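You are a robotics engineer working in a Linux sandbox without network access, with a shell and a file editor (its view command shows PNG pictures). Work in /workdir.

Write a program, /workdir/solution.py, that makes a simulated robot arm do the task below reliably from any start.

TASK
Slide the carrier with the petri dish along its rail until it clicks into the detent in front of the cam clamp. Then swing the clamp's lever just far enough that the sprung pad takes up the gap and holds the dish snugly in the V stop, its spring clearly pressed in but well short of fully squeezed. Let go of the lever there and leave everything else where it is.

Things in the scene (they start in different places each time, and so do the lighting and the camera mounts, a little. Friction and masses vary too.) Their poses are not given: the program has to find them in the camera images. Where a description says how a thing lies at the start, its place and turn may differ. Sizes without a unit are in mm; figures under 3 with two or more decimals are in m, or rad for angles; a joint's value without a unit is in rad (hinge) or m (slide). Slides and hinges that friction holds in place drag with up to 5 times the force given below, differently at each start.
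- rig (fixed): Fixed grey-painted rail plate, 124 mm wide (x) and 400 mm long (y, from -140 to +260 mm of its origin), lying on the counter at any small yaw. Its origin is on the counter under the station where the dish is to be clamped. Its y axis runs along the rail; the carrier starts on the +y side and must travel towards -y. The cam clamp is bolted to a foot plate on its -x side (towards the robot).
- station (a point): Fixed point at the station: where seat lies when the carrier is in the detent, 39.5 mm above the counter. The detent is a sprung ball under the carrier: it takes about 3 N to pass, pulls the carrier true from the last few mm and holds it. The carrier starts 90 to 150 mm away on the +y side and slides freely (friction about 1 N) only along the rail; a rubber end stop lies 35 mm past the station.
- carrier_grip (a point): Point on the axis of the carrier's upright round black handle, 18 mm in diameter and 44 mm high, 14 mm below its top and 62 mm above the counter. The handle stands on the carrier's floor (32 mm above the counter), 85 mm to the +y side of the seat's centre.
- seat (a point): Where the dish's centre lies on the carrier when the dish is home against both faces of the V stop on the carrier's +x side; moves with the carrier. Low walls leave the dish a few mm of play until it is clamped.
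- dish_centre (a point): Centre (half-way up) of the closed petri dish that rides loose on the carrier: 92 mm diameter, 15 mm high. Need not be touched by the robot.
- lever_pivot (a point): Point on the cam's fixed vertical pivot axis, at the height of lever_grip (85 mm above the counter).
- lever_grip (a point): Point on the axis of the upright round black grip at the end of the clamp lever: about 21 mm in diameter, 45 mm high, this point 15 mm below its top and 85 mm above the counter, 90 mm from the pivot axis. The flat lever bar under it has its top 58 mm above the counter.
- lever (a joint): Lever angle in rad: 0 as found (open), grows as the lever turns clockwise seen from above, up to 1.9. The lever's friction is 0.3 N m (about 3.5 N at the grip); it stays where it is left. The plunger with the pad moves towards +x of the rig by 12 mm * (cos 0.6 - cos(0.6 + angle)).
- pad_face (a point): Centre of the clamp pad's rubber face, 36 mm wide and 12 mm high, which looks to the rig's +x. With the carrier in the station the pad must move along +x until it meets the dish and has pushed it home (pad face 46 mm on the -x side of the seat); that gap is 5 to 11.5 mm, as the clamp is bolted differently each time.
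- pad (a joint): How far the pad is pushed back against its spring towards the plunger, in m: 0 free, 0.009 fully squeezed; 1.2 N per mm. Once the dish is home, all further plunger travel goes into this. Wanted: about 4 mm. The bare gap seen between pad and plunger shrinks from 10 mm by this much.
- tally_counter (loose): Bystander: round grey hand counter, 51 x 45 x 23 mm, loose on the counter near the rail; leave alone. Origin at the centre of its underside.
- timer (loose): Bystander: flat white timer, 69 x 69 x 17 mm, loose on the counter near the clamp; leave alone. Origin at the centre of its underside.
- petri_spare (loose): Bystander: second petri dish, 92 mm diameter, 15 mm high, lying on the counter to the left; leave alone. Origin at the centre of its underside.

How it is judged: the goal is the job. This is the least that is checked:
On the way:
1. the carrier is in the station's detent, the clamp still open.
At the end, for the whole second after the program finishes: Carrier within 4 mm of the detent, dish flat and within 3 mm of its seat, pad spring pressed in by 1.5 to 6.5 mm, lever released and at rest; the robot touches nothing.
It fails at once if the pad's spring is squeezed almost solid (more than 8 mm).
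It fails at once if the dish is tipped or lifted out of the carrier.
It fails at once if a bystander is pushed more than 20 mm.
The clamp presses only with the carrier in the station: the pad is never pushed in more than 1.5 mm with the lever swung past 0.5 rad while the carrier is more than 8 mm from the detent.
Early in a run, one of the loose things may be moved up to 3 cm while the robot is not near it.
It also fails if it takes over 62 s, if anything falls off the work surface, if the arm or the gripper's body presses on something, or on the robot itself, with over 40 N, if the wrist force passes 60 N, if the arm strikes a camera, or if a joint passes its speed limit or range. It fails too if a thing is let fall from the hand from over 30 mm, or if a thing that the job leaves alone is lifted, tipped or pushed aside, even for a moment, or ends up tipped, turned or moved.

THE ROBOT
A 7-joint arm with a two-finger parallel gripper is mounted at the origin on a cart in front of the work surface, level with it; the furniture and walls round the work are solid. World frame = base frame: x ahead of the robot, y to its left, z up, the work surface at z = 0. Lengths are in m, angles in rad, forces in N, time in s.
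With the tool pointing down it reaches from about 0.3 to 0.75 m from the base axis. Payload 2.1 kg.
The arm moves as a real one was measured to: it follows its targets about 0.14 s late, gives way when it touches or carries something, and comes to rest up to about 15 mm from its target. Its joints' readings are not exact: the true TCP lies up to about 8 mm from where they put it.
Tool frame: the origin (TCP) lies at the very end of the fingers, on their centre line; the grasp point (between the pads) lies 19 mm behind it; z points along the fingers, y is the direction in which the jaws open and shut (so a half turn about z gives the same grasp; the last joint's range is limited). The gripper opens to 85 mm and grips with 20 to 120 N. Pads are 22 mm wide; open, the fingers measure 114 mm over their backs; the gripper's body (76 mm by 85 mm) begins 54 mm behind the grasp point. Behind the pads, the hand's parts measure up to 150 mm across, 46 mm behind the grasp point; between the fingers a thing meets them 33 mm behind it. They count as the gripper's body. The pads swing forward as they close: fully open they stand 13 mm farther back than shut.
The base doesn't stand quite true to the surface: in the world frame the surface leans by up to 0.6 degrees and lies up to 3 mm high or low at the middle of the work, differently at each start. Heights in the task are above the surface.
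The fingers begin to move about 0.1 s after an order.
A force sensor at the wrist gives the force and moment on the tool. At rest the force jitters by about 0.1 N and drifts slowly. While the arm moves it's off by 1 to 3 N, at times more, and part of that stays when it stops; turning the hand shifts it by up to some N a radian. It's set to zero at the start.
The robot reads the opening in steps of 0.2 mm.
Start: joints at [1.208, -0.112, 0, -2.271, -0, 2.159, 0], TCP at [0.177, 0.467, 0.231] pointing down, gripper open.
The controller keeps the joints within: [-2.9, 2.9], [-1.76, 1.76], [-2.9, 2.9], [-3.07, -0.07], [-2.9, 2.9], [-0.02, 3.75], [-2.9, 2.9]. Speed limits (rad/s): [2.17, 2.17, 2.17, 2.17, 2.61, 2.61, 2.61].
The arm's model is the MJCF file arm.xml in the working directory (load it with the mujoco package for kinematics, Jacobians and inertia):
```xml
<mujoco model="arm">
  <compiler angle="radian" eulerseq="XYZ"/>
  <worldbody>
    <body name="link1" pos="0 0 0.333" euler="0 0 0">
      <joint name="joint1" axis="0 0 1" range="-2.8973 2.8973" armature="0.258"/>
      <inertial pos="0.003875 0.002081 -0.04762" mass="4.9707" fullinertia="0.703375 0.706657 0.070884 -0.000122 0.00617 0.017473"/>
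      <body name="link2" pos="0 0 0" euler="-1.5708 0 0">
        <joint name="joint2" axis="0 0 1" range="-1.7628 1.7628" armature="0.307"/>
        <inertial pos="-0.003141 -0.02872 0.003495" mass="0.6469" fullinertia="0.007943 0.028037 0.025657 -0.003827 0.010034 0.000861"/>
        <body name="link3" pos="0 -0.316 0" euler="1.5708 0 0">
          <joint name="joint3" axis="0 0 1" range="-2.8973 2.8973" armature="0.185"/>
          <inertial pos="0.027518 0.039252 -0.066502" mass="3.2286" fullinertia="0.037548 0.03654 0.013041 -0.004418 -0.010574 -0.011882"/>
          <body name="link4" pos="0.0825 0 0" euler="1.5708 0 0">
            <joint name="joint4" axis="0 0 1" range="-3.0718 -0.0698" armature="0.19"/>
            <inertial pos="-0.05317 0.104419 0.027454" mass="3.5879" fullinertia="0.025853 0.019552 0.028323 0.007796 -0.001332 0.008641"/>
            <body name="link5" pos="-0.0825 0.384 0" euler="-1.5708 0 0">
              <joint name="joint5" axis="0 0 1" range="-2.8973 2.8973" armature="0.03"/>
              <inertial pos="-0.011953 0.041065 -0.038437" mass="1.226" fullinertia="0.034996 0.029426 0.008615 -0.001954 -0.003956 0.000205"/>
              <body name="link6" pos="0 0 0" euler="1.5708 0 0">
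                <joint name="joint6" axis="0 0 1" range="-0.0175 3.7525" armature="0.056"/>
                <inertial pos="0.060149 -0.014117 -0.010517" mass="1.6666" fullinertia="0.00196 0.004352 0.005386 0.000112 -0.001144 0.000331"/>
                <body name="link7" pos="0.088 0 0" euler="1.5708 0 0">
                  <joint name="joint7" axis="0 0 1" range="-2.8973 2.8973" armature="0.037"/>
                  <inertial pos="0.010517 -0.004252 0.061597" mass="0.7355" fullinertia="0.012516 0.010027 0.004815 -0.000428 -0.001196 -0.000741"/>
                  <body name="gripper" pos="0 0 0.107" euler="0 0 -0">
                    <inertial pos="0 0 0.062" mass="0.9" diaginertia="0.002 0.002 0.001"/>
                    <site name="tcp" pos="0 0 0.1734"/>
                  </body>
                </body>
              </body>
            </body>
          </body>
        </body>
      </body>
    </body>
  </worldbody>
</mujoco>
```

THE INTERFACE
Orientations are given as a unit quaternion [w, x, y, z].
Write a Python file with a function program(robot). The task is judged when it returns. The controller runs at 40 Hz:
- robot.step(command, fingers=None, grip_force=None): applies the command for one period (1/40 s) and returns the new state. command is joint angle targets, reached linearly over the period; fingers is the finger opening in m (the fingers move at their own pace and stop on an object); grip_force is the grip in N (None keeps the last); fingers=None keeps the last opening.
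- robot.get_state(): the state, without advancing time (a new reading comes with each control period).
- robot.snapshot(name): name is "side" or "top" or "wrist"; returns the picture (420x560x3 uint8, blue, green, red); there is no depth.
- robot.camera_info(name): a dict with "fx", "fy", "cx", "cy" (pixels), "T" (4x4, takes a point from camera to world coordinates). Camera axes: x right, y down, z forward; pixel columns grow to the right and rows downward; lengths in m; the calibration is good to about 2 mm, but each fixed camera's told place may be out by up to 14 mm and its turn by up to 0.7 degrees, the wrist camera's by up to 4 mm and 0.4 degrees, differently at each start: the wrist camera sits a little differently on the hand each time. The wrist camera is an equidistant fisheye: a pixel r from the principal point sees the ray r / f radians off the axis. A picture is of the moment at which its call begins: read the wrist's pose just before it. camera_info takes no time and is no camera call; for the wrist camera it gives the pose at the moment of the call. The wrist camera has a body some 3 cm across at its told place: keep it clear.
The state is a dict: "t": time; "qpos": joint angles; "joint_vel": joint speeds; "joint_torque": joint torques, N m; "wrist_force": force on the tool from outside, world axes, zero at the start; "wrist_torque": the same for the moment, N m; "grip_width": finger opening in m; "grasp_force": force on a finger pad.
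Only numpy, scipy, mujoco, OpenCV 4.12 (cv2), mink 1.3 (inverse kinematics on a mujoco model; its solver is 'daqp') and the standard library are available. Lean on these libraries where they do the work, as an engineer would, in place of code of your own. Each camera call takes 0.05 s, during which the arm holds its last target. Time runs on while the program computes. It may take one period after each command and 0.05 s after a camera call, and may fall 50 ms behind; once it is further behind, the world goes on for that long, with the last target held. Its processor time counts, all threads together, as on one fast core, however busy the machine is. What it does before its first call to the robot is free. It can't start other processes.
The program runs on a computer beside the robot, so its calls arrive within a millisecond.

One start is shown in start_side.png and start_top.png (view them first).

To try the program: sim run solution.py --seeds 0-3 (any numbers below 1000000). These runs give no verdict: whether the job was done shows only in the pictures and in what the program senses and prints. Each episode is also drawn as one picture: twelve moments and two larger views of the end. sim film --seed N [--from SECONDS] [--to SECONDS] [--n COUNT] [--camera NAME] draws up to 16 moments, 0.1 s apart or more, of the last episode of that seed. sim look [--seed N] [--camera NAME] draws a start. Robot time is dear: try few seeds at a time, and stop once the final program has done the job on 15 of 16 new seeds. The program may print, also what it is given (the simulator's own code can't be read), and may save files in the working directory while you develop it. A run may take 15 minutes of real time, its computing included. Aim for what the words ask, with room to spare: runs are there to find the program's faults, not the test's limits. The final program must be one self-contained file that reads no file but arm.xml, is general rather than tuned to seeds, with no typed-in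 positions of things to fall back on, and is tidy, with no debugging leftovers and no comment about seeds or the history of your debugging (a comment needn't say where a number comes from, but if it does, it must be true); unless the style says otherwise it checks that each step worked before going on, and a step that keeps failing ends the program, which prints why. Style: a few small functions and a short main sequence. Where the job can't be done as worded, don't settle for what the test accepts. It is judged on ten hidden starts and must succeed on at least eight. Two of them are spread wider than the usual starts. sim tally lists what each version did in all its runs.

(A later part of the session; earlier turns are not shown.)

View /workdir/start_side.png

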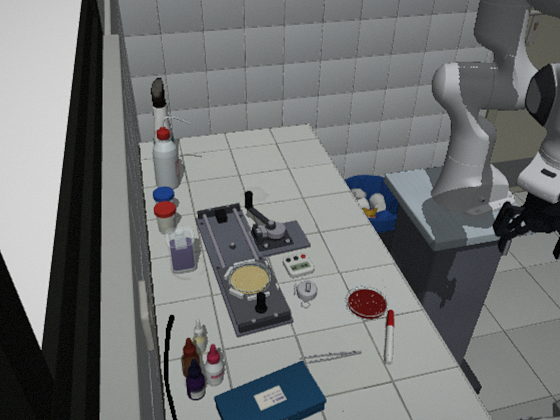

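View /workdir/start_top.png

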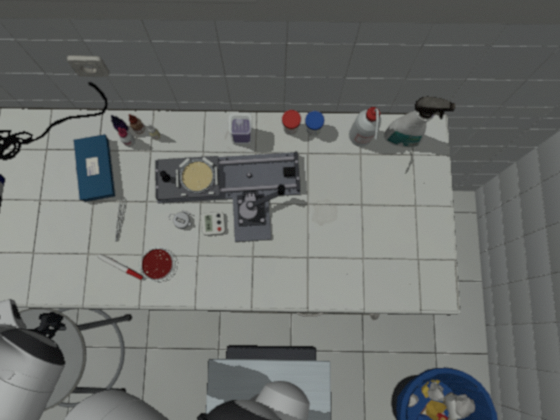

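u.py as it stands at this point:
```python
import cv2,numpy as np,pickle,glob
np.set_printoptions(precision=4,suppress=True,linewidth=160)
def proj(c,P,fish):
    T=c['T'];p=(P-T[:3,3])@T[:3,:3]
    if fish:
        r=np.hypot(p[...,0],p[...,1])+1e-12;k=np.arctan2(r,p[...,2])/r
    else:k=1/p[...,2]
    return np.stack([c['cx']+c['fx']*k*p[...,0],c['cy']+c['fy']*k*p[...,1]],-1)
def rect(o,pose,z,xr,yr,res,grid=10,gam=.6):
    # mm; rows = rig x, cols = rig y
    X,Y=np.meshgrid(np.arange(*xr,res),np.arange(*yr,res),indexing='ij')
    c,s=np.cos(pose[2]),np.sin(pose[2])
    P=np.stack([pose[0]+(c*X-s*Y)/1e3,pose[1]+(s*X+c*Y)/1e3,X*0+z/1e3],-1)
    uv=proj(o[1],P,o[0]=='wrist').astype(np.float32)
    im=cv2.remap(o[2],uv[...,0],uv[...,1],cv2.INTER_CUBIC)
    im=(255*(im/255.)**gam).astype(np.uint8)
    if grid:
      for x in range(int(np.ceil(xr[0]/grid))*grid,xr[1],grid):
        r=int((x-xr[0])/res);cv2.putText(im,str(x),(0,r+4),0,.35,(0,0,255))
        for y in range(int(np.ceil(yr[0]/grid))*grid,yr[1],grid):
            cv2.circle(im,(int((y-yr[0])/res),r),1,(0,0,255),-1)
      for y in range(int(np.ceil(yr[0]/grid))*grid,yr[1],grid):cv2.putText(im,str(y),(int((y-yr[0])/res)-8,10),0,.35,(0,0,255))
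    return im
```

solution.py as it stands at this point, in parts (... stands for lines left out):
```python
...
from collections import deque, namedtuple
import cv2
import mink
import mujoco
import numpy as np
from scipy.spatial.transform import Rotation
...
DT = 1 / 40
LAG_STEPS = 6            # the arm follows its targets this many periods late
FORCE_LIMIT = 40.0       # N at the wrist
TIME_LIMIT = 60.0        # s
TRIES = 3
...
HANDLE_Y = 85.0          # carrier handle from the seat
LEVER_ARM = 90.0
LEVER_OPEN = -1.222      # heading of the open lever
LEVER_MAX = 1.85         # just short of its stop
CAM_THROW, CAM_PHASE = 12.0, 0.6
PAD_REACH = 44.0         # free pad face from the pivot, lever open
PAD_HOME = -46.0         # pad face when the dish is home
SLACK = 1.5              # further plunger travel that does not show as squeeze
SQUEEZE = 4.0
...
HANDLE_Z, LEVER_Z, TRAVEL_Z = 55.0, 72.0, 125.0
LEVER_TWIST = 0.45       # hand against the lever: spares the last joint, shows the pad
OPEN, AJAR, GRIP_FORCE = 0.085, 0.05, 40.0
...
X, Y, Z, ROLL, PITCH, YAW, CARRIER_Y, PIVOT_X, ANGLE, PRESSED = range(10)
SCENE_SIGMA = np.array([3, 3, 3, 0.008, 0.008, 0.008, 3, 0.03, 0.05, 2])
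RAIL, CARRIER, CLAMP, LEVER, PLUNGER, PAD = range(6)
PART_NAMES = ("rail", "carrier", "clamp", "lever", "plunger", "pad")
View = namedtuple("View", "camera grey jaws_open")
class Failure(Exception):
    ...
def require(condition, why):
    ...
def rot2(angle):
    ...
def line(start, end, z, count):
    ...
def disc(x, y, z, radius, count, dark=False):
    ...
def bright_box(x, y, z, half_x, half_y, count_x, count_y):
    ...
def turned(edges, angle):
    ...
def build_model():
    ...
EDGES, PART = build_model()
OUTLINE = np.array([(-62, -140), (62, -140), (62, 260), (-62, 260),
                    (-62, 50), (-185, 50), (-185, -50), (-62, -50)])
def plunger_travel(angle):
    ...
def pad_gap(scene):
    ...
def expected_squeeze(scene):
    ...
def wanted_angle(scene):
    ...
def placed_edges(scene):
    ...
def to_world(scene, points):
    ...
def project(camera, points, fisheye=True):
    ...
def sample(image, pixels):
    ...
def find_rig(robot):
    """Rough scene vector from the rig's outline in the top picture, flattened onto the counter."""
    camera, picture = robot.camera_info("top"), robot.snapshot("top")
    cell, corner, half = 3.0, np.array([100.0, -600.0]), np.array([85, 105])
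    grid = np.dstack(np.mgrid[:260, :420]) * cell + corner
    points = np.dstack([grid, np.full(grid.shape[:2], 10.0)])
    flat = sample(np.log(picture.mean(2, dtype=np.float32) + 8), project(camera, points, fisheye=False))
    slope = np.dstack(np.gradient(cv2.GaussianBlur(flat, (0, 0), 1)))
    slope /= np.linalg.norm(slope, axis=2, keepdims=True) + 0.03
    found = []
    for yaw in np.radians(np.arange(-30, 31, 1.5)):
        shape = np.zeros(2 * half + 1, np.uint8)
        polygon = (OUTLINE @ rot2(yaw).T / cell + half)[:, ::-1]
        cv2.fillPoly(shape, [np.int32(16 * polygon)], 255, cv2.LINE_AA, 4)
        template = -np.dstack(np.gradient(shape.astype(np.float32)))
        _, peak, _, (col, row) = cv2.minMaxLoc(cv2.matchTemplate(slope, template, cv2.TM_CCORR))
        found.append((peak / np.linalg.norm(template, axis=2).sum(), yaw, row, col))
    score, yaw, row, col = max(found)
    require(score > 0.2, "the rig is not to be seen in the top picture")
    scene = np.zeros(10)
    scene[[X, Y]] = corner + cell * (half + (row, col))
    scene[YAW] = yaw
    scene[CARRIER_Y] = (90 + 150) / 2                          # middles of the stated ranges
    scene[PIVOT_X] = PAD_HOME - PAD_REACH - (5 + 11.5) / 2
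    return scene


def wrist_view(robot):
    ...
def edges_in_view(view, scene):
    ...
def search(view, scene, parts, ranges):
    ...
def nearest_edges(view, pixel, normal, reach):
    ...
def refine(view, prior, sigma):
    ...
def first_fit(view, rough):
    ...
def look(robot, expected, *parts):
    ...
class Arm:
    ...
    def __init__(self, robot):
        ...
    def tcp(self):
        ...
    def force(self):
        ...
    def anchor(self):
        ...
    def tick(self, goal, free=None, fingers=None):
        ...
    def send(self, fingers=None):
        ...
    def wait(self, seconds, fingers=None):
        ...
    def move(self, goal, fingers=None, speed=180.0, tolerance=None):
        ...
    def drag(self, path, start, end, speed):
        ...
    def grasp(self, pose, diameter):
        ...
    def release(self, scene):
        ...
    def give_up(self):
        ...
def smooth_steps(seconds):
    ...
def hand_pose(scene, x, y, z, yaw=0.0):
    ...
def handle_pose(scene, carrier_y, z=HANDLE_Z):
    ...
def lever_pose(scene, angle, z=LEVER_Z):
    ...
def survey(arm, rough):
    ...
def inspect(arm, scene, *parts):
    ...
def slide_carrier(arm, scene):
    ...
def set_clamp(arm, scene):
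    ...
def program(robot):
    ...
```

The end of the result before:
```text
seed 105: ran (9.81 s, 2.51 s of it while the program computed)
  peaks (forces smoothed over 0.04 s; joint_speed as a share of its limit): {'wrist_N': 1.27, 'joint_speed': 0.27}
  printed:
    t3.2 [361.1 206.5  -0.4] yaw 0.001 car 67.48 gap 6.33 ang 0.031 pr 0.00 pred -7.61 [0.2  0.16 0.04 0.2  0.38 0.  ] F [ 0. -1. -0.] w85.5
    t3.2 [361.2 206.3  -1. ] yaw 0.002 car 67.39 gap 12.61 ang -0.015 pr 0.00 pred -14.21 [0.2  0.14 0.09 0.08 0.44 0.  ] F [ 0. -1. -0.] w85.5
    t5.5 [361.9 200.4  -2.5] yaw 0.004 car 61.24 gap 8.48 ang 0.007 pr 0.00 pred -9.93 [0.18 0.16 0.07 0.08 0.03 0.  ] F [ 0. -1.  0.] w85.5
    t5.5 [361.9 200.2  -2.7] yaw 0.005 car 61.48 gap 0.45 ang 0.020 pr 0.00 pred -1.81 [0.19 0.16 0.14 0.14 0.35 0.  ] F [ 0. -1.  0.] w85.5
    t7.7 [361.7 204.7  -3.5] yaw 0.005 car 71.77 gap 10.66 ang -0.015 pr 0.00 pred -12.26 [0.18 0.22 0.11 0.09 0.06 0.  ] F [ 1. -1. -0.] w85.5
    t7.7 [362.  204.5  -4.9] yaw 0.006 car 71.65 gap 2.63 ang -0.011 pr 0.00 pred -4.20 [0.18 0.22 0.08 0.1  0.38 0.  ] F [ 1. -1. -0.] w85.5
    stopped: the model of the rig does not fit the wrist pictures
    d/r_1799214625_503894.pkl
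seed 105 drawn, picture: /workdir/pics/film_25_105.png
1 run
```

```bash
cd /workdir; mkdir -p tops; for s in $(seq 100 139); do p=$(sim look --seed $s --camera top | awk '{print $2}'); cp $p tops/$s.png; done
cat > t5.py <<'E'
from u import *
import solution as S
L=pickle.load(open('d/r_1799214625_503894.pkl','rb'));camera=L['views'][0][1]
def maps(picture):
    cell, corner, half = 3.0, np.array([100.0, -600.0]), np.array([85, 105])
    grid = np.dstack(np.mgrid[:260, :420]) * cell + corner
    points = np.dstack([grid, np.full(grid.shape[:2], 10.0)])
    col=S.sample(picture,S.project(camera, points, fisheye=False));lg=np.log(col.astype(np.float32)+8)
    flat=lg.mean(2)
    slope = np.dstack(np.gradient(cv2.GaussianBlur(flat, (0, 0), 1)));mag=np.linalg.norm(slope, axis=2, keepdims=True)
    slope /= mag + 0.03
    yel=np.clip((np.minimum(lg[...,1],lg[...,2])-lg[...,0])/.3,0,1);yel=np.clip((lambda y:y-np.median(y))(np.minimum(lg[...,1],lg[...,2])-lg[...,0])/.25,0,1)
    A,B,C=[],[],[]
    for yaw in np.radians(np.arange(-30, 31, 1.5)):
        shape = np.zeros(2 * half + 1, np.uint8)
        cv2.fillPoly(shape, [np.int32(16 * (S.OUTLINE @ S.rot2(yaw).T / cell + half)[:, ::-1])], 255, cv2.LINE_AA, 4)
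        t = -np.dstack(np.gradient(shape.astype(np.float32)))
        A.append(cv2.matchTemplate(slope, t, cv2.TM_CCORR)/np.linalg.norm(t, axis=2).sum())
        m=shape.astype(np.float32)/255;ring=cv2.dilate(m,np.ones((13,13)))-m
        B.append(cv2.matchTemplate(flat,ring/ring.sum()-m/m.sum(),cv2.TM_CCORR))
        d=np.zeros_like(m);c=(np.array([5,120])@S.rot2(yaw).T/cell+half)[::-1];cv2.circle(d,tuple(np.int32(c)),25,1,-1)
        C.append(np.minimum(cv2.matchTemplate(yel,d,cv2.TM_CCORR)/(np.pi*13**2),1))
    return np.array(A),np.array(B),np.array(C),col
def marg(M):
    k=np.unravel_index(M.argmax(),M.shape);N=M.copy();N[:,max(k[1]-12,0):k[1]+13,max(k[2]-12,0):k[2]+13]=0
    return '(%3d,%4d,%3d) %.2f/%.2f'%(100+3*(k[1]+85),-600+3*(k[2]+105),-30+1.5*k[0],M.max(),N.max())
ims=[]
for f in sorted(glob.glob('tops/*'))+['pics/look_%d.png'%i for i in range(1,7)]:
    A,B,C,col=maps(cv2.imread(f));print(f[-7:],marg(A),'|',marg(B),'|',marg(np.maximum(A,0)*(.3+.7*C)),'|',marg((np.maximum(A,0)+np.clip(B,0,.5))*(.3+.7*C)));ims.append(col[60:220,100:340])
cv2.imwrite('m.png',np.vstack([np.hstack(ims[i:i+7]) for i in range(0,42,7)]))
E
python t5.py
```

View /workdir/m.png

```text
100.png (511, -39, -7) 0.73/0.44 | (511, -39, -7) 0.38/0.28 | (511, -39, -7) 0.73/0.44 | (511, -39, -7) 1.11/0.72
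101.png (622,  81,  1) 0.72/0.43 | (622,  81,  1) 0.47/0.33 | (622,  81,  1) 0.72/0.43 | (622,  81,  1) 1.19/0.75
102.png (520,-111, -6) 0.73/0.39 | (517,-111, -6) 0.41/0.28 | (520,-111, -6) 0.73/0.39 | (520,-111, -6) 1.14/0.67
103.png (622,  51,-10) 0.70/0.35 | (622,  51,-10) 0.43/0.25 | (622,  51,-10) 0.70/0.30 | (622,  51,-10) 1.13/0.51
104.png (556, -33,-18) 0.70/0.41 | (556, -33,-16) 0.44/0.29 | (556, -33,-18) 0.70/0.36 | (556, -33,-18) 1.14/0.58
105.png (376, 207,  0) 0.26/0.25 | (622,  63, -6) 0.26/0.23 | (613,  60, -1) 0.24/0.16 | (613,  60, -1) 0.48/0.36
106.png (550,  33, -4) 0.69/0.40 | (550,  36, -4) 0.40/0.31 | (550,  33, -4) 0.69/0.40 | (550,  33, -4) 1.09/0.70
107.png (535, -39, -1) 0.71/0.40 | (532, -39, -1) 0.39/0.23 | (535, -39, -1) 0.71/0.35 | (532, -39, -1) 1.10/0.51
108.png (559,-120,-16) 0.72/0.42 | (559,-117,-16) 0.45/0.33 | (559,-120,-16) 0.72/0.42 | (559,-120,-16) 1.17/0.74
109.png (517,  27, -7) 0.72/0.40 | (517,  27, -7) 0.44/0.30 | (517,  27, -7) 0.72/0.37 | (517,  27, -7) 1.16/0.60
110.png (589,  51,  3) 0.73/0.45 | (586,  51,  3) 0.48/0.36 | (589,  51,  3) 0.73/0.44 | (589,  51,  3) 1.20/0.77
111.png (523, -87, -3) 0.74/0.41 | (523, -87, -3) 0.48/0.34 | (523, -87, -3) 0.74/0.41 | (523, -87, -3) 1.22/0.75
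112.png (568, -21,-16) 0.75/0.39 | (568, -18,-16) 0.50/0.33 | (568, -21,-16) 0.75/0.35 | (568, -21,-16) 1.25/0.61
113.png (553,  54, -3) 0.70/0.38 | (550,  54, -3) 0.35/0.23 | (553,  54, -3) 0.70/0.34 | (550,  54, -3) 1.05/0.54
114.png (556,-171,  0) 0.70/0.41 | (556,-174,  0) 0.34/0.25 | (556,-171,  0) 0.70/0.41 | (556,-171,  0) 1.04/0.63
115.png (589,-102,  1) 0.73/0.39 | (586,-102,  0) 0.44/0.30 | (589,-102,  1) 0.73/0.39 | (589,-102,  1) 1.16/0.68
116.png (610, 120,  7) 0.71/0.42 | (610, 120,  7) 0.37/0.26 | (610, 120,  7) 0.71/0.42 | (610, 120,  7) 1.09/0.68
117.png (622, -75,-10) 0.41/0.36 | (622, -75,-10) 0.36/0.23 | (622, -75,-10) 0.41/0.22 | (622, -75,-10) 0.77/0.38
118.png (610,  15, -9) 0.71/0.38 | (607,  15,-10) 0.45/0.26 | (610,  15, -9) 0.71/0.34 | (610,  15, -9) 1.16/0.56
119.png (547,  60, -7) 0.76/0.43 | (547,  60, -7) 0.48/0.34 | (547,  60, -7) 0.76/0.38 | (547,  60, -7) 1.25/0.62
120.png (592, -72,  0) 0.72/0.40 | (592, -72,  0) 0.38/0.26 | (592, -72,  0) 0.72/0.40 | (592, -72,  0) 1.10/0.66
121.png (535,-114, -7) 0.72/0.38 | (535,-114, -6) 0.45/0.29 | (535,-114, -7) 0.72/0.38 | (535,-114, -6) 1.17/0.64
122.png (598, -21,  6) 0.69/0.41 | (595, -24,  6) 0.36/0.23 | (598, -21,  6) 0.69/0.33 | (595, -21,  6) 1.03/0.50
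123.png (592,-192, -9) 0.66/0.38 | (586,-192, -9) 0.42/0.29 | (592,-192, -9) 0.66/0.36 | (589,-192, -9) 1.08/0.55
124.png (562, -81,  1) 0.73/0.39 | (559, -81,  1) 0.44/0.28 | (562, -81,  1) 0.73/0.39 | (559, -81,  1) 1.16/0.61
125.png (577,  75,-12) 0.70/0.43 | (577,  78,-12) 0.35/0.27 | (577,  75,-12) 0.70/0.43 | (577,  75,-12) 1.05/0.69
126.png (610, -99,  1) 0.73/0.45 | (607, -99,  0) 0.43/0.32 | (610, -99,  1) 0.73/0.45 | (610, -99,  1) 1.16/0.75
127.png (574,  42,  6) 0.72/0.41 | (574,  42,  6) 0.38/0.26 | (574,  42,  6) 0.72/0.41 | (574,  42,  6) 1.10/0.65
128.png (622,  60, 10) 0.32/0.32 | (622,  60,  4) 0.31/0.25 | (622,  60, 10) 0.32/0.23 | (622,  57,  4) 0.62/0.45
129.png (538,-111,  9) 0.73/0.47 | (538,-111,  9) 0.47/0.34 | (538,-111,  9) 0.73/0.47 | (538,-111,  9) 1.19/0.81
130.png (598, -15, -4) 0.73/0.45 | (598, -12, -4) 0.42/0.30 | (598, -15, -4) 0.73/0.45 | (598, -12, -4) 1.15/0.75
131.png (622,  21,-10) 0.40/0.28 | (622,  18,-12) 0.34/0.24 | (622,  21,-10) 0.40/0.13 | (622,  21,-10) 0.73/0.35
132.png (577,   9,  3) 0.29/0.25 | (622,  15,  4) 0.25/0.18 | (616,  12,  3) 0.24/0.19 | (622,  15,  4) 0.48/0.35
133.png (583, -78,  1) 0.72/0.43 | (580, -81,  0) 0.40/0.26 | (583, -78,  1) 0.72/0.43 | (583, -78,  1) 1.12/0.69
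134.png (559, -24,-12) 0.76/0.43 | (559, -24,-12) 0.46/0.31 | (559, -24,-12) 0.76/0.43 | (559, -24,-12) 1.22/0.73
135.png (622,  12,  3) 0.42/0.32 | (622,  15,  4) 0.37/0.26 | (622,  12,  3) 0.42/0.23 | (622,  12,  3) 0.78/0.46
136.png (547, -63, -9) 0.70/0.38 | (547, -63, -9) 0.36/0.23 | (547, -63, -9) 0.70/0.38 | (547, -63, -9) 1.06/0.55
137.png (541,-174,  4) 0.75/0.42 | (541,-174,  4) 0.45/0.31 | (541,-174,  4) 0.75/0.42 | (541,-174,  4) 1.20/0.71
138.png (562, 120, -9) 0.72/0.41 | (562, 120, -9) 0.38/0.26 | (562, 120, -9) 0.72/0.38 | (562, 120, -9) 1.10/0.63
139.png (553,-144,-19) 0.76/0.38 | (553,-141,-19) 0.48/0.30 | (553,-144,-19) 0.76/0.35 | (553,-144,-19) 1.24/0.59
k_1.png (622, 156, 10) 0.33/0.31 | (622, 153,  9) 0.34/0.27 | (622, 156, 10) 0.33/0.18 | (622, 156, 10) 0.67/0.45
k_2.png (571,  -3,-12) 0.72/0.43 | (568,  -3,-13) 0.45/0.35 | (571,  -3,-12) 0.72/0.43 | (571,  -3,-12) 1.16/0.77
k_3.png (613, -12,  0) 0.40/0.28 | (622, -12, -3) 0.37/0.26 | (613, -12,  0) 0.40/0.19 | (616, -15, -4) 0.74/0.43
k_4.png (604,  30, -9) 0.69/0.37 | (604,  30, -9) 0.36/0.24 | (604,  30, -9) 0.69/0.37 | (604,  30, -9) 1.05/0.61
k_5.png (589, -45, -6) 0.71/0.38 | (589, -45, -6) 0.42/0.26 | (589, -45, -6) 0.71/0.37 | (589, -45, -6) 1.13/0.57
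k_6.png (619, -87, -9) 0.69/0.39 | (619, -87, -9) 0.30/0.22 | (619, -87, -9) 0.68/0.39 | (619, -87, -9) 0.98/0.59
```

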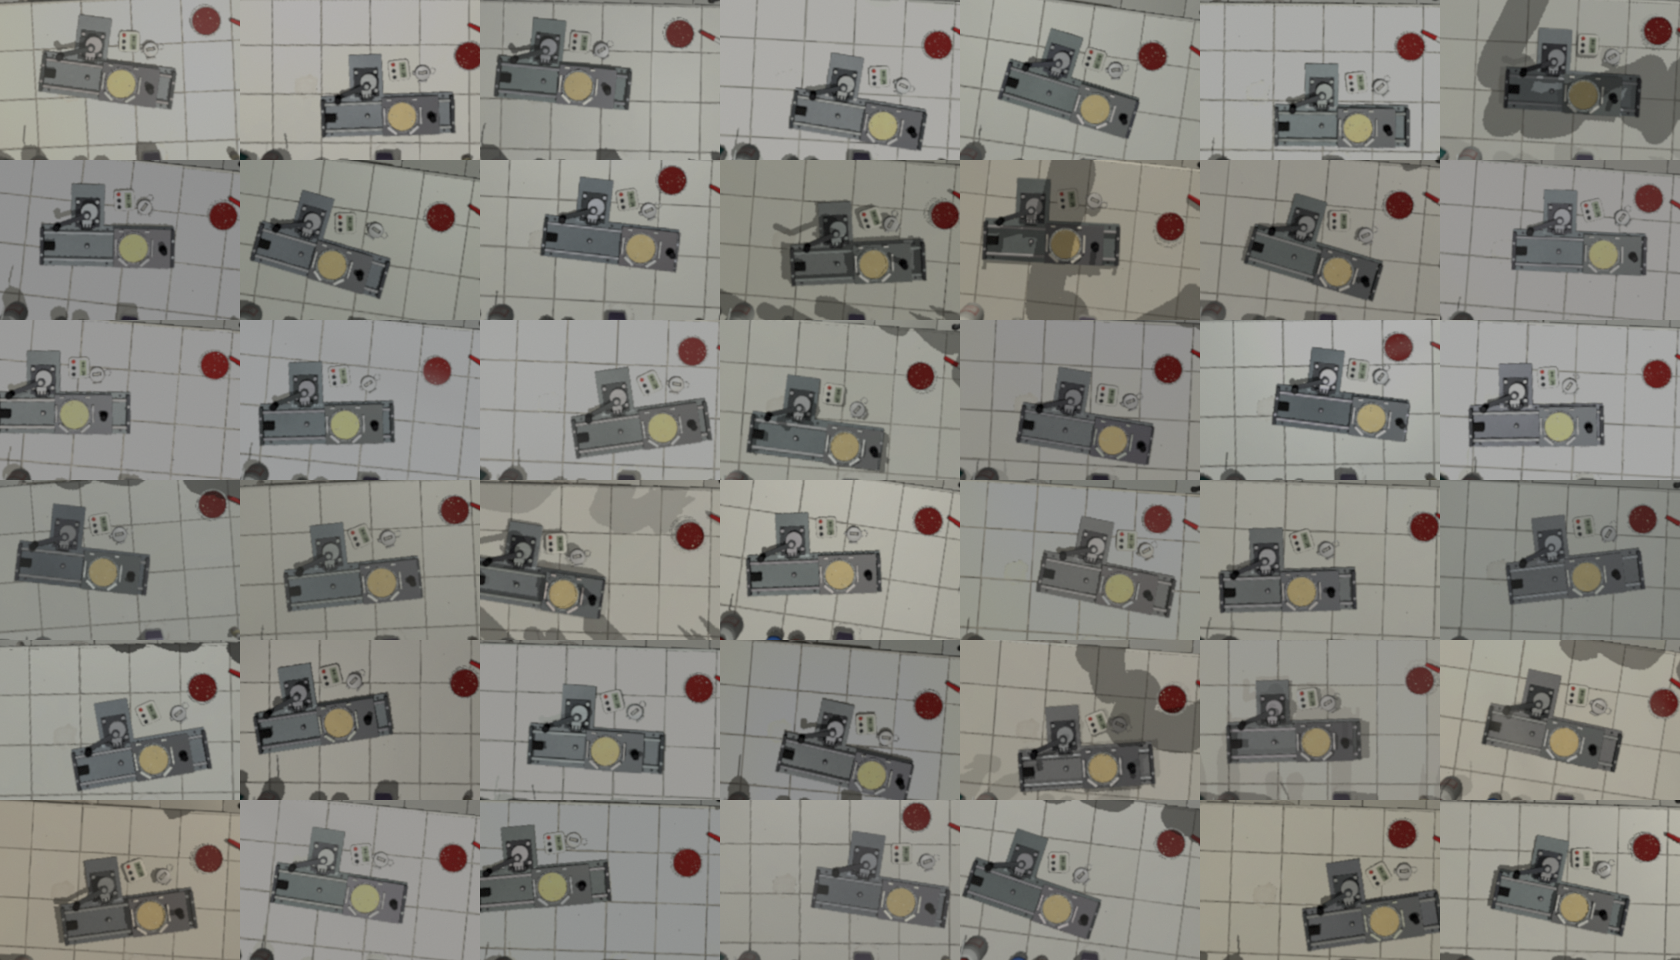

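```bash
cd /workdir; python - <<'E'
s=open('solution.py').read()
def R(a,b):
    global s
    assert s.count(a)==1,a
    s=s.replace(a,b)
R('''    cell, corner, half = 3.0, np.array([100.0, -600.0]), np.array([85, 105])
    grid = np.dstack(np.mgrid[:260, :420]) * cell + corner
''','''    cell, half = 3.0, np.array([85, 105])                      # half: the template's size, in cells
    corner = np.array([300, -450]) - cell * half               # the search spans the arm's reach
    grid = np.dstack(np.indices(2 * half + (170, 300))) * cell + corner
''')
R("score > 0.2","score > 0.4")
open('solution.py','w').write(s)
E
python - <<'E'
import os;os.chdir('/workdir')
from u import *
src=open('solution.py').read().replace("    scene = np.zeros(10)\n","    scene = np.zeros(10);print('%.2f'%score,end=' ')\n");S={};exec(src,S)
c=pickle.load(open('d/r_1799214625_503894.pkl','rb'))['views'][0][1]
class R:
    def camera_info(s,n):return c
    def snapshot(s,n):return cv2.imread(f)
for f in sorted(glob.glob('tops/*'))+['pics/look_%d.png'%i for i in range(1,7)]:print(f[-7:-4],S['find_rig'](R())[[0,1,5]].round(2).tolist(),end=' | ')
E
sim run solution.py --seeds 105; sim run solution.py --seeds 200-207
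```

```text
0.74 100 [510.0, -39.0, -0.13] | 0.74 101 [624.0, 81.0, 0.03] | 0.74 102 [519.0, -111.0, -0.1] | 0.72 103 [624.0, 51.0, -0.18] | 0.69 104 [558.0, -33.0, -0.29] | 0.69 105 [654.0, 63.0, 0.0] | 0.69 106 [552.0, 36.0, -0.05] | 0.72 107 [534.0, -39.0, -0.03] | 0.72 108 [558.0, -120.0, -0.29] | 0.73 109 [519.0, 27.0, -0.13] | 0.73 110 [588.0, 51.0, 0.05] | 0.75 111 [522.0, -87.0, -0.05] | 0.75 112 [567.0, -21.0, -0.29] | 0.70 113 [552.0, 54.0, -0.05] | 0.70 114 [555.0, -171.0, 0.0] | 0.72 115 [588.0, -102.0, 0.0] | 0.71 116 [612.0, 120.0, 0.13] | 0.71 117 [633.0, -72.0, -0.13] | 0.71 118 [609.0, 15.0, -0.16] | 0.76 119 [549.0, 60.0, -0.13] | 0.73 120 [594.0, -72.0, 0.0] | 0.72 121 [534.0, -114.0, -0.13] | 0.69 122 [597.0, -21.0, 0.1] | 0.67 123 [591.0, -192.0, -0.16] | 0.74 124 [561.0, -81.0, 0.03] | 0.70 125 [576.0, 75.0, -0.21] | 0.73 126 [609.0, -99.0, 0.03] | 0.71 127 [573.0, 42.0, 0.1] | 0.74 128 [645.0, 63.0, 0.16] | 0.73 129 [537.0, -111.0, 0.16] | 0.72 130 [600.0, -12.0, -0.08] | 0.66 131 [642.0, 15.0, -0.24] | 0.67 132 [663.0, 18.0, 0.05] | 0.72 133 [582.0, -78.0, 0.03] | 0.76 134 [558.0, -24.0, -0.21] | 0.71 135 [636.0, 21.0, 0.13] | 0.70 136 [549.0, -63.0, -0.16] | 0.75 137 [540.0, -174.0, 0.08] | 0.72 138 [561.0, 120.0, -0.16] | 0.76 139 [552.0, -144.0, -0.34] | 0.72 k_1 [648.0, 156.0, 0.13] | 0.72 k_2 [573.0, -3.0, -0.21] | 0.71 k_3 [636.0, -12.0, 0.0] | 0.68 k_4 [606.0, 30.0, -0.16] | 0.70 k_5 [588.0, -45.0, -0.1] | 0.68 k_6 [618.0, -87.0, -0.16] | seed 105: ran (35.18 s, 1.25 s of it while the program computed)
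  peaks (forces smoothed over 0.04 s; joint_speed as a share of its limit): {'wrist_N': 16.74, 'joint_speed': 0.5}
  printed:
    done: carrier -0.0 mm from the detent, lever at 1.37 rad, pad pressed in by 4.1 mm
seed 105 drawn, picture: /workdir/pics/film_26_105.png
1 run
seed 200: ran (33.94 s, 1.14 s of it while the program computed)
  peaks (forces smoothed over 0.04 s; joint_speed as a share of its limit): {'wrist_N': 11.63, 'joint_speed': 0.5}
  printed:
    done: carrier 0.1 mm from the detent, lever at 1.25 rad, pad pressed in by 4.1 mm
seed 201: ran (34.56 s, 1.23 s of it while the program computed)
  peaks (forces smoothed over 0.04 s; joint_speed as a share of its limit): {'wrist_N': 9.65, 'joint_speed': 0.46}
  printed:
    done: carrier 0.1 mm from the detent, lever at 1.28 rad, pad pressed in by 3.8 mm
seed 202: ran (34.31 s, 1.21 s of it while the program computed)
  peaks (forces smoothed over 0.04 s; joint_speed as a share of its limit): {'wrist_N': 11.6, 'joint_speed': 0.47}
  printed:
    done: carrier -0.0 mm from the detent, lever at 1.06 rad, pad pressed in by 4.1 mm
seed 203: ran (35.17 s, 1.17 s of it while the program computed)
  peaks (forces smoothed over 0.04 s; joint_speed as a share of its limit): {'wrist_N': 11.03, 'joint_speed': 0.46}
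  printed:
    done: carrier -0.1 mm from the detent, lever at 1.19 rad, pad pressed in by 3.8 mm
seed 204: ran (33.52 s, 1.25 s of it while the program computed)
  peaks (forces smoothed over 0.04 s; joint_speed as a share of its limit): {'wrist_N': 11.87, 'joint_speed': 0.46}
  printed:
    done: carrier 0.1 mm from the detent, lever at 1.33 rad, pad pressed in by 3.8 mm
seed 205: ran (36.17 s, 1.12 s of it while the program computed)
  peaks (forces smoothed over 0.04 s; joint_speed as a share of its limit): {'wrist_N': 14.32, 'joint_speed': 0.47}
  printed:
    done: carrier 0.0 mm from the detent, lever at 1.36 rad, pad pressed in by 3.9 mm
seed 206: ran (33.89 s, 1.09 s of it while the program computed)
  peaks (forces smoothed over 0.04 s; joint_speed as a share of its limit): {'wrist_N': 7.19, 'joint_speed': 0.49}
  printed:
    done: carrier 0.1 mm from the detent, lever at 1.30 rad, pad pressed in by 4.1 mm
seed 207: ran (35.93 s, 1.07 s of it while the program computed)
  peaks (forces smoothed over 0.04 s; joint_speed as a share of its limit): {'wrist_N': 10.75, 'joint_speed': 0.45}
  printed:
    done: carrier -0.1 mm from the detent, lever at 1.11 rad, pad pressed in by 4.1 mm
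seed 200 drawn, picture: /workdir/pics/film_34_200.png
seed 201 drawn, picture: /workdir/pics/film_34_201.png
seed 202 drawn, picture: /workdir/pics/film_34_202.png
seed 203 drawn, picture: /workdir/pics/film_34_203.png
seed 204 drawn, picture: /workdir/pics/film_34_204.png
seed 205 drawn, picture: /workdir/pics/film_34_205.png
seed 206 drawn, picture: /workdir/pics/film_34_206.png
seed 207 drawn, picture: /workdir/pics/film_34_207.png
8 run
```

```bash
cd /workdir; sim run solution.py --seeds 208-215 | grep -v -e drawn -e printed; sim tally; python -c "
import cv2,numpy as np,glob
I=[cv2.imread(glob.glob(f'pics/film_*_{s}.png')[0]) for s in range(200,216)]
W=[cv2.resize(i[680:990,130:530],None,fx=1.1,fy=1.1,interpolation=cv2.INTER_CUBIC) for i in I]
cv2.imwrite('m.png',np.vstack([np.hstack(W[i:i+4]) for i in range(0,16,4)]))"; ls pics/*215*
```

View /workdir/m.png

View /workdir/pics/film_26_105.png

```text
seed 208: ran (34.78 s, 1.23 s of it while the program computed)
  peaks (forces smoothed over 0.04 s; joint_speed as a share of its limit): {'wrist_N': 17.0, 'joint_speed': 0.45}
    done: carrier 0.0 mm from the detent, lever at 1.09 rad, pad pressed in by 4.3 mm
seed 209: ran (34.86 s, 1.16 s of it while the program computed)
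  peaks (forces smoothed over 0.04 s; joint_speed as a share of its limit): {'wrist_N': 9.4, 'joint_speed': 0.52}
    done: carrier -0.0 mm from the detent, lever at 1.44 rad, pad pressed in by 3.3 mm
seed 210: ran (36.85 s, 1.23 s of it while the program computed)
  peaks (forces smoothed over 0.04 s; joint_speed as a share of its limit): {'wrist_N': 14.37, 'joint_speed': 0.5}
    done: carrier 0.0 mm from the detent, lever at 1.50 rad, pad pressed in by 4.0 mm
seed 211: ran (34.9 s, 1.15 s of it while the program computed)
  peaks (forces smoothed over 0.04 s; joint_speed as a share of its limit): {'wrist_N': 6.89, 'joint_speed': 0.5}
    done: carrier -0.1 mm from the detent, lever at 1.39 rad, pad pressed in by 3.8 mm
seed 212: ran (36.29 s, 1.29 s of it while the program computed)
  peaks (forces smoothed over 0.04 s; joint_speed as a share of its limit): {'wrist_N': 8.53, 'joint_speed': 0.48}
    done: carrier -0.1 mm from the detent, lever at 1.48 rad, pad pressed in by 4.0 mm
seed 213: ran (33.38 s, 1.13 s of it while the program computed)
  peaks (forces smoothed over 0.04 s; joint_speed as a share of its limit): {'wrist_N': 10.64, 'joint_speed': 0.5}
    done: carrier 0.0 mm from the detent, lever at 1.34 rad, pad pressed in by 4.1 mm
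seed 214: ran (34.34 s, 1.29 s of it while the program computed)
  peaks (forces smoothed over 0.04 s; joint_speed as a share of its limit): {'wrist_N': 16.08, 'joint_speed': 0.45}
    done: carrier 0.1 mm from the detent, lever at 1.32 rad, pad pressed in by 4.0 mm
seed 215: ran (33.13 s, 1.08 s of it while the program computed)
  peaks (forces smoothed over 0.04 s; joint_speed as a share of its limit): {'wrist_N': 14.59, 'joint_speed': 0.47}
    done: carrier 0.0 mm from the detent, lever at 1.27 rad, pad pressed in by 3.9 mm
8 run
version 1, s0.py: 1 runs, on seeds 1; peak wrist force 0 N, highest fall 0 mm, largest shift of a thing to be left alone 0 mm
version 2, s1.py: 2 runs, on seeds 1-2; peak wrist force 1 N, highest fall 0 mm, largest shift of a thing to be left alone 0 mm
version 3, s2.py: 3 runs, on seeds 4-6; peak wrist force 1 N, highest fall 0 mm, largest shift of a thing to be left alone 0 mm
version 4, dbg.py: 2 runs, on seeds 4-5; peak wrist force 12 N, highest fall 0 mm, largest shift of a thing to be left alone 0 mm
version 5, dbg.py: 4 runs, on seeds 0-3; peak wrist force 14 N, highest fall 0 mm, largest shift of a thing to be left alone 0 mm
version 6, dbg.py: 4 runs, on seeds 6-9; peak wrist force 14 N, highest fall 0 mm, largest shift of a thing to be left alone 0 mm
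version 7, solution.py: 8 runs, on seeds 100-107; peak wrist force 12 N, highest fall 0 mm, largest shift of a thing to be left alone 0 mm
version 8, dbg.py: 1 runs, on seeds 105; peak wrist force 1 N, highest fall 0 mm, largest shift of a thing to be left alone 0 mm
version 9, solution.py as it stands: 17 runs, on seeds 105,200-215; peak wrist force 17 N, highest fall 0 mm, largest shift of a thing to be left alone 0 mm
pics/film_42_215.png
```

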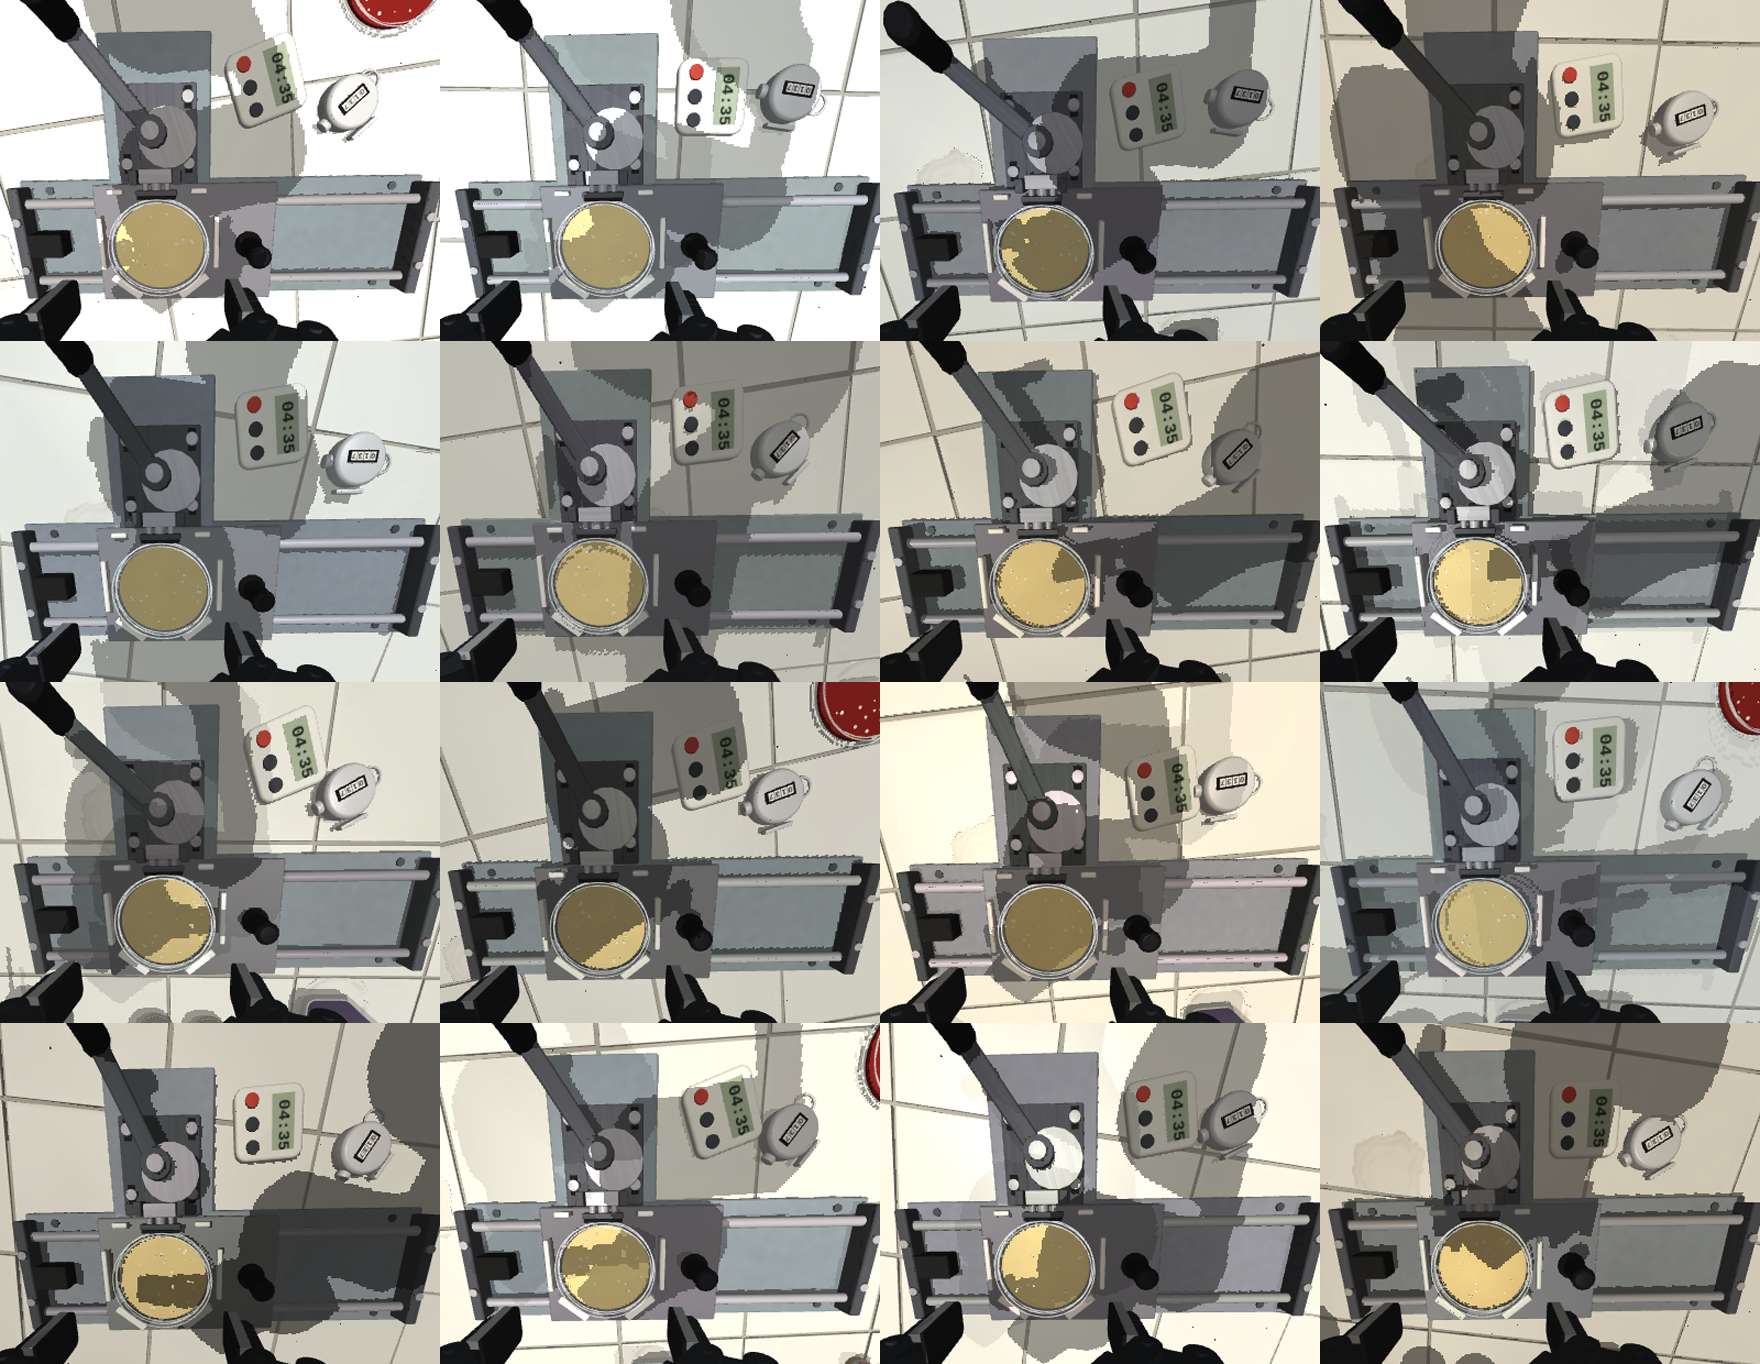

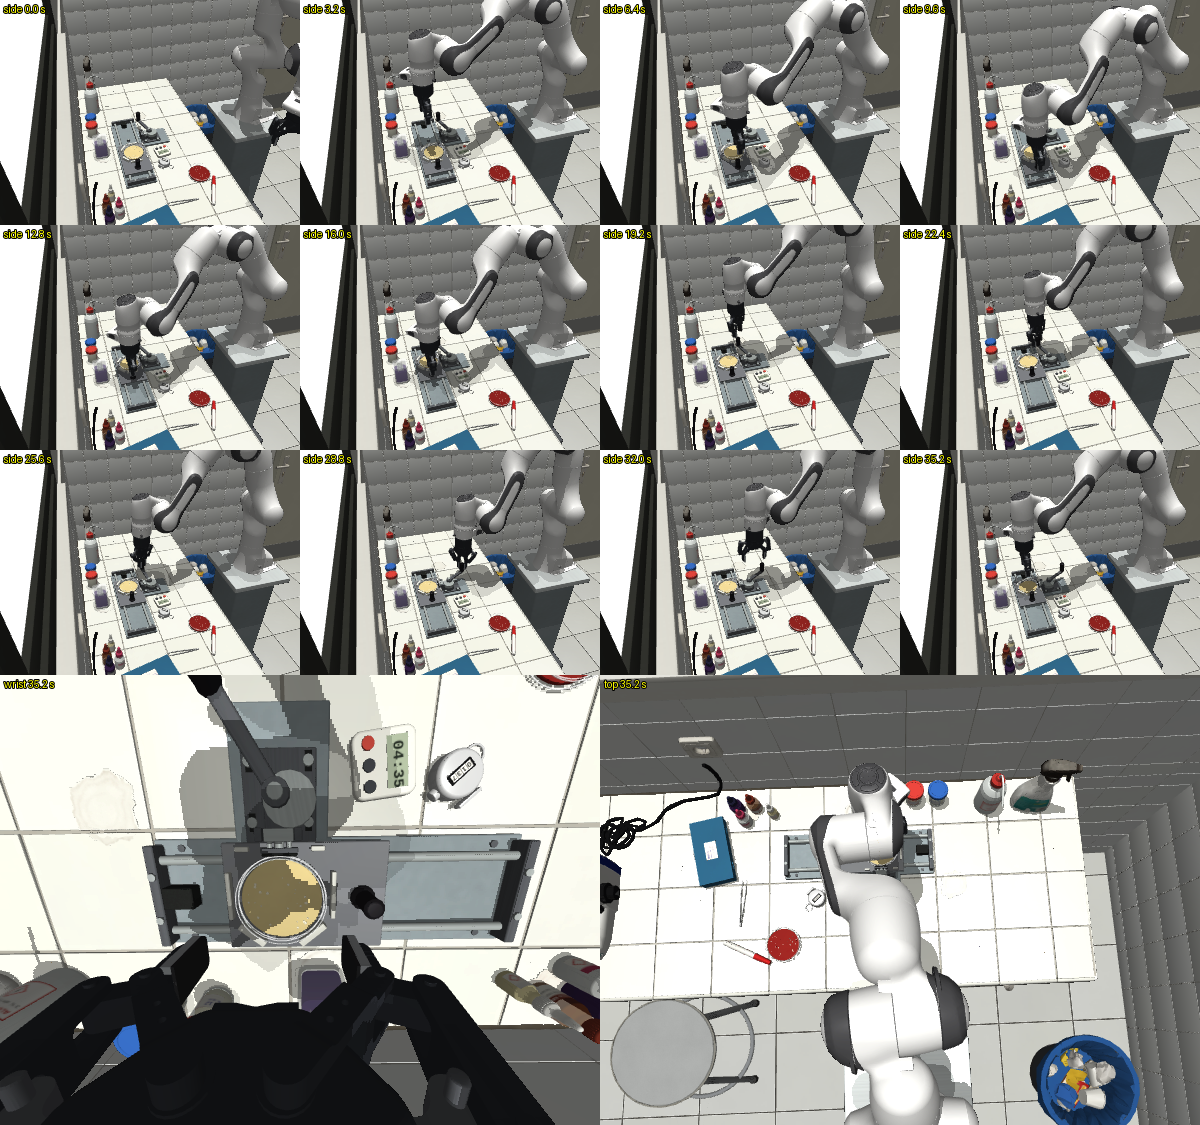

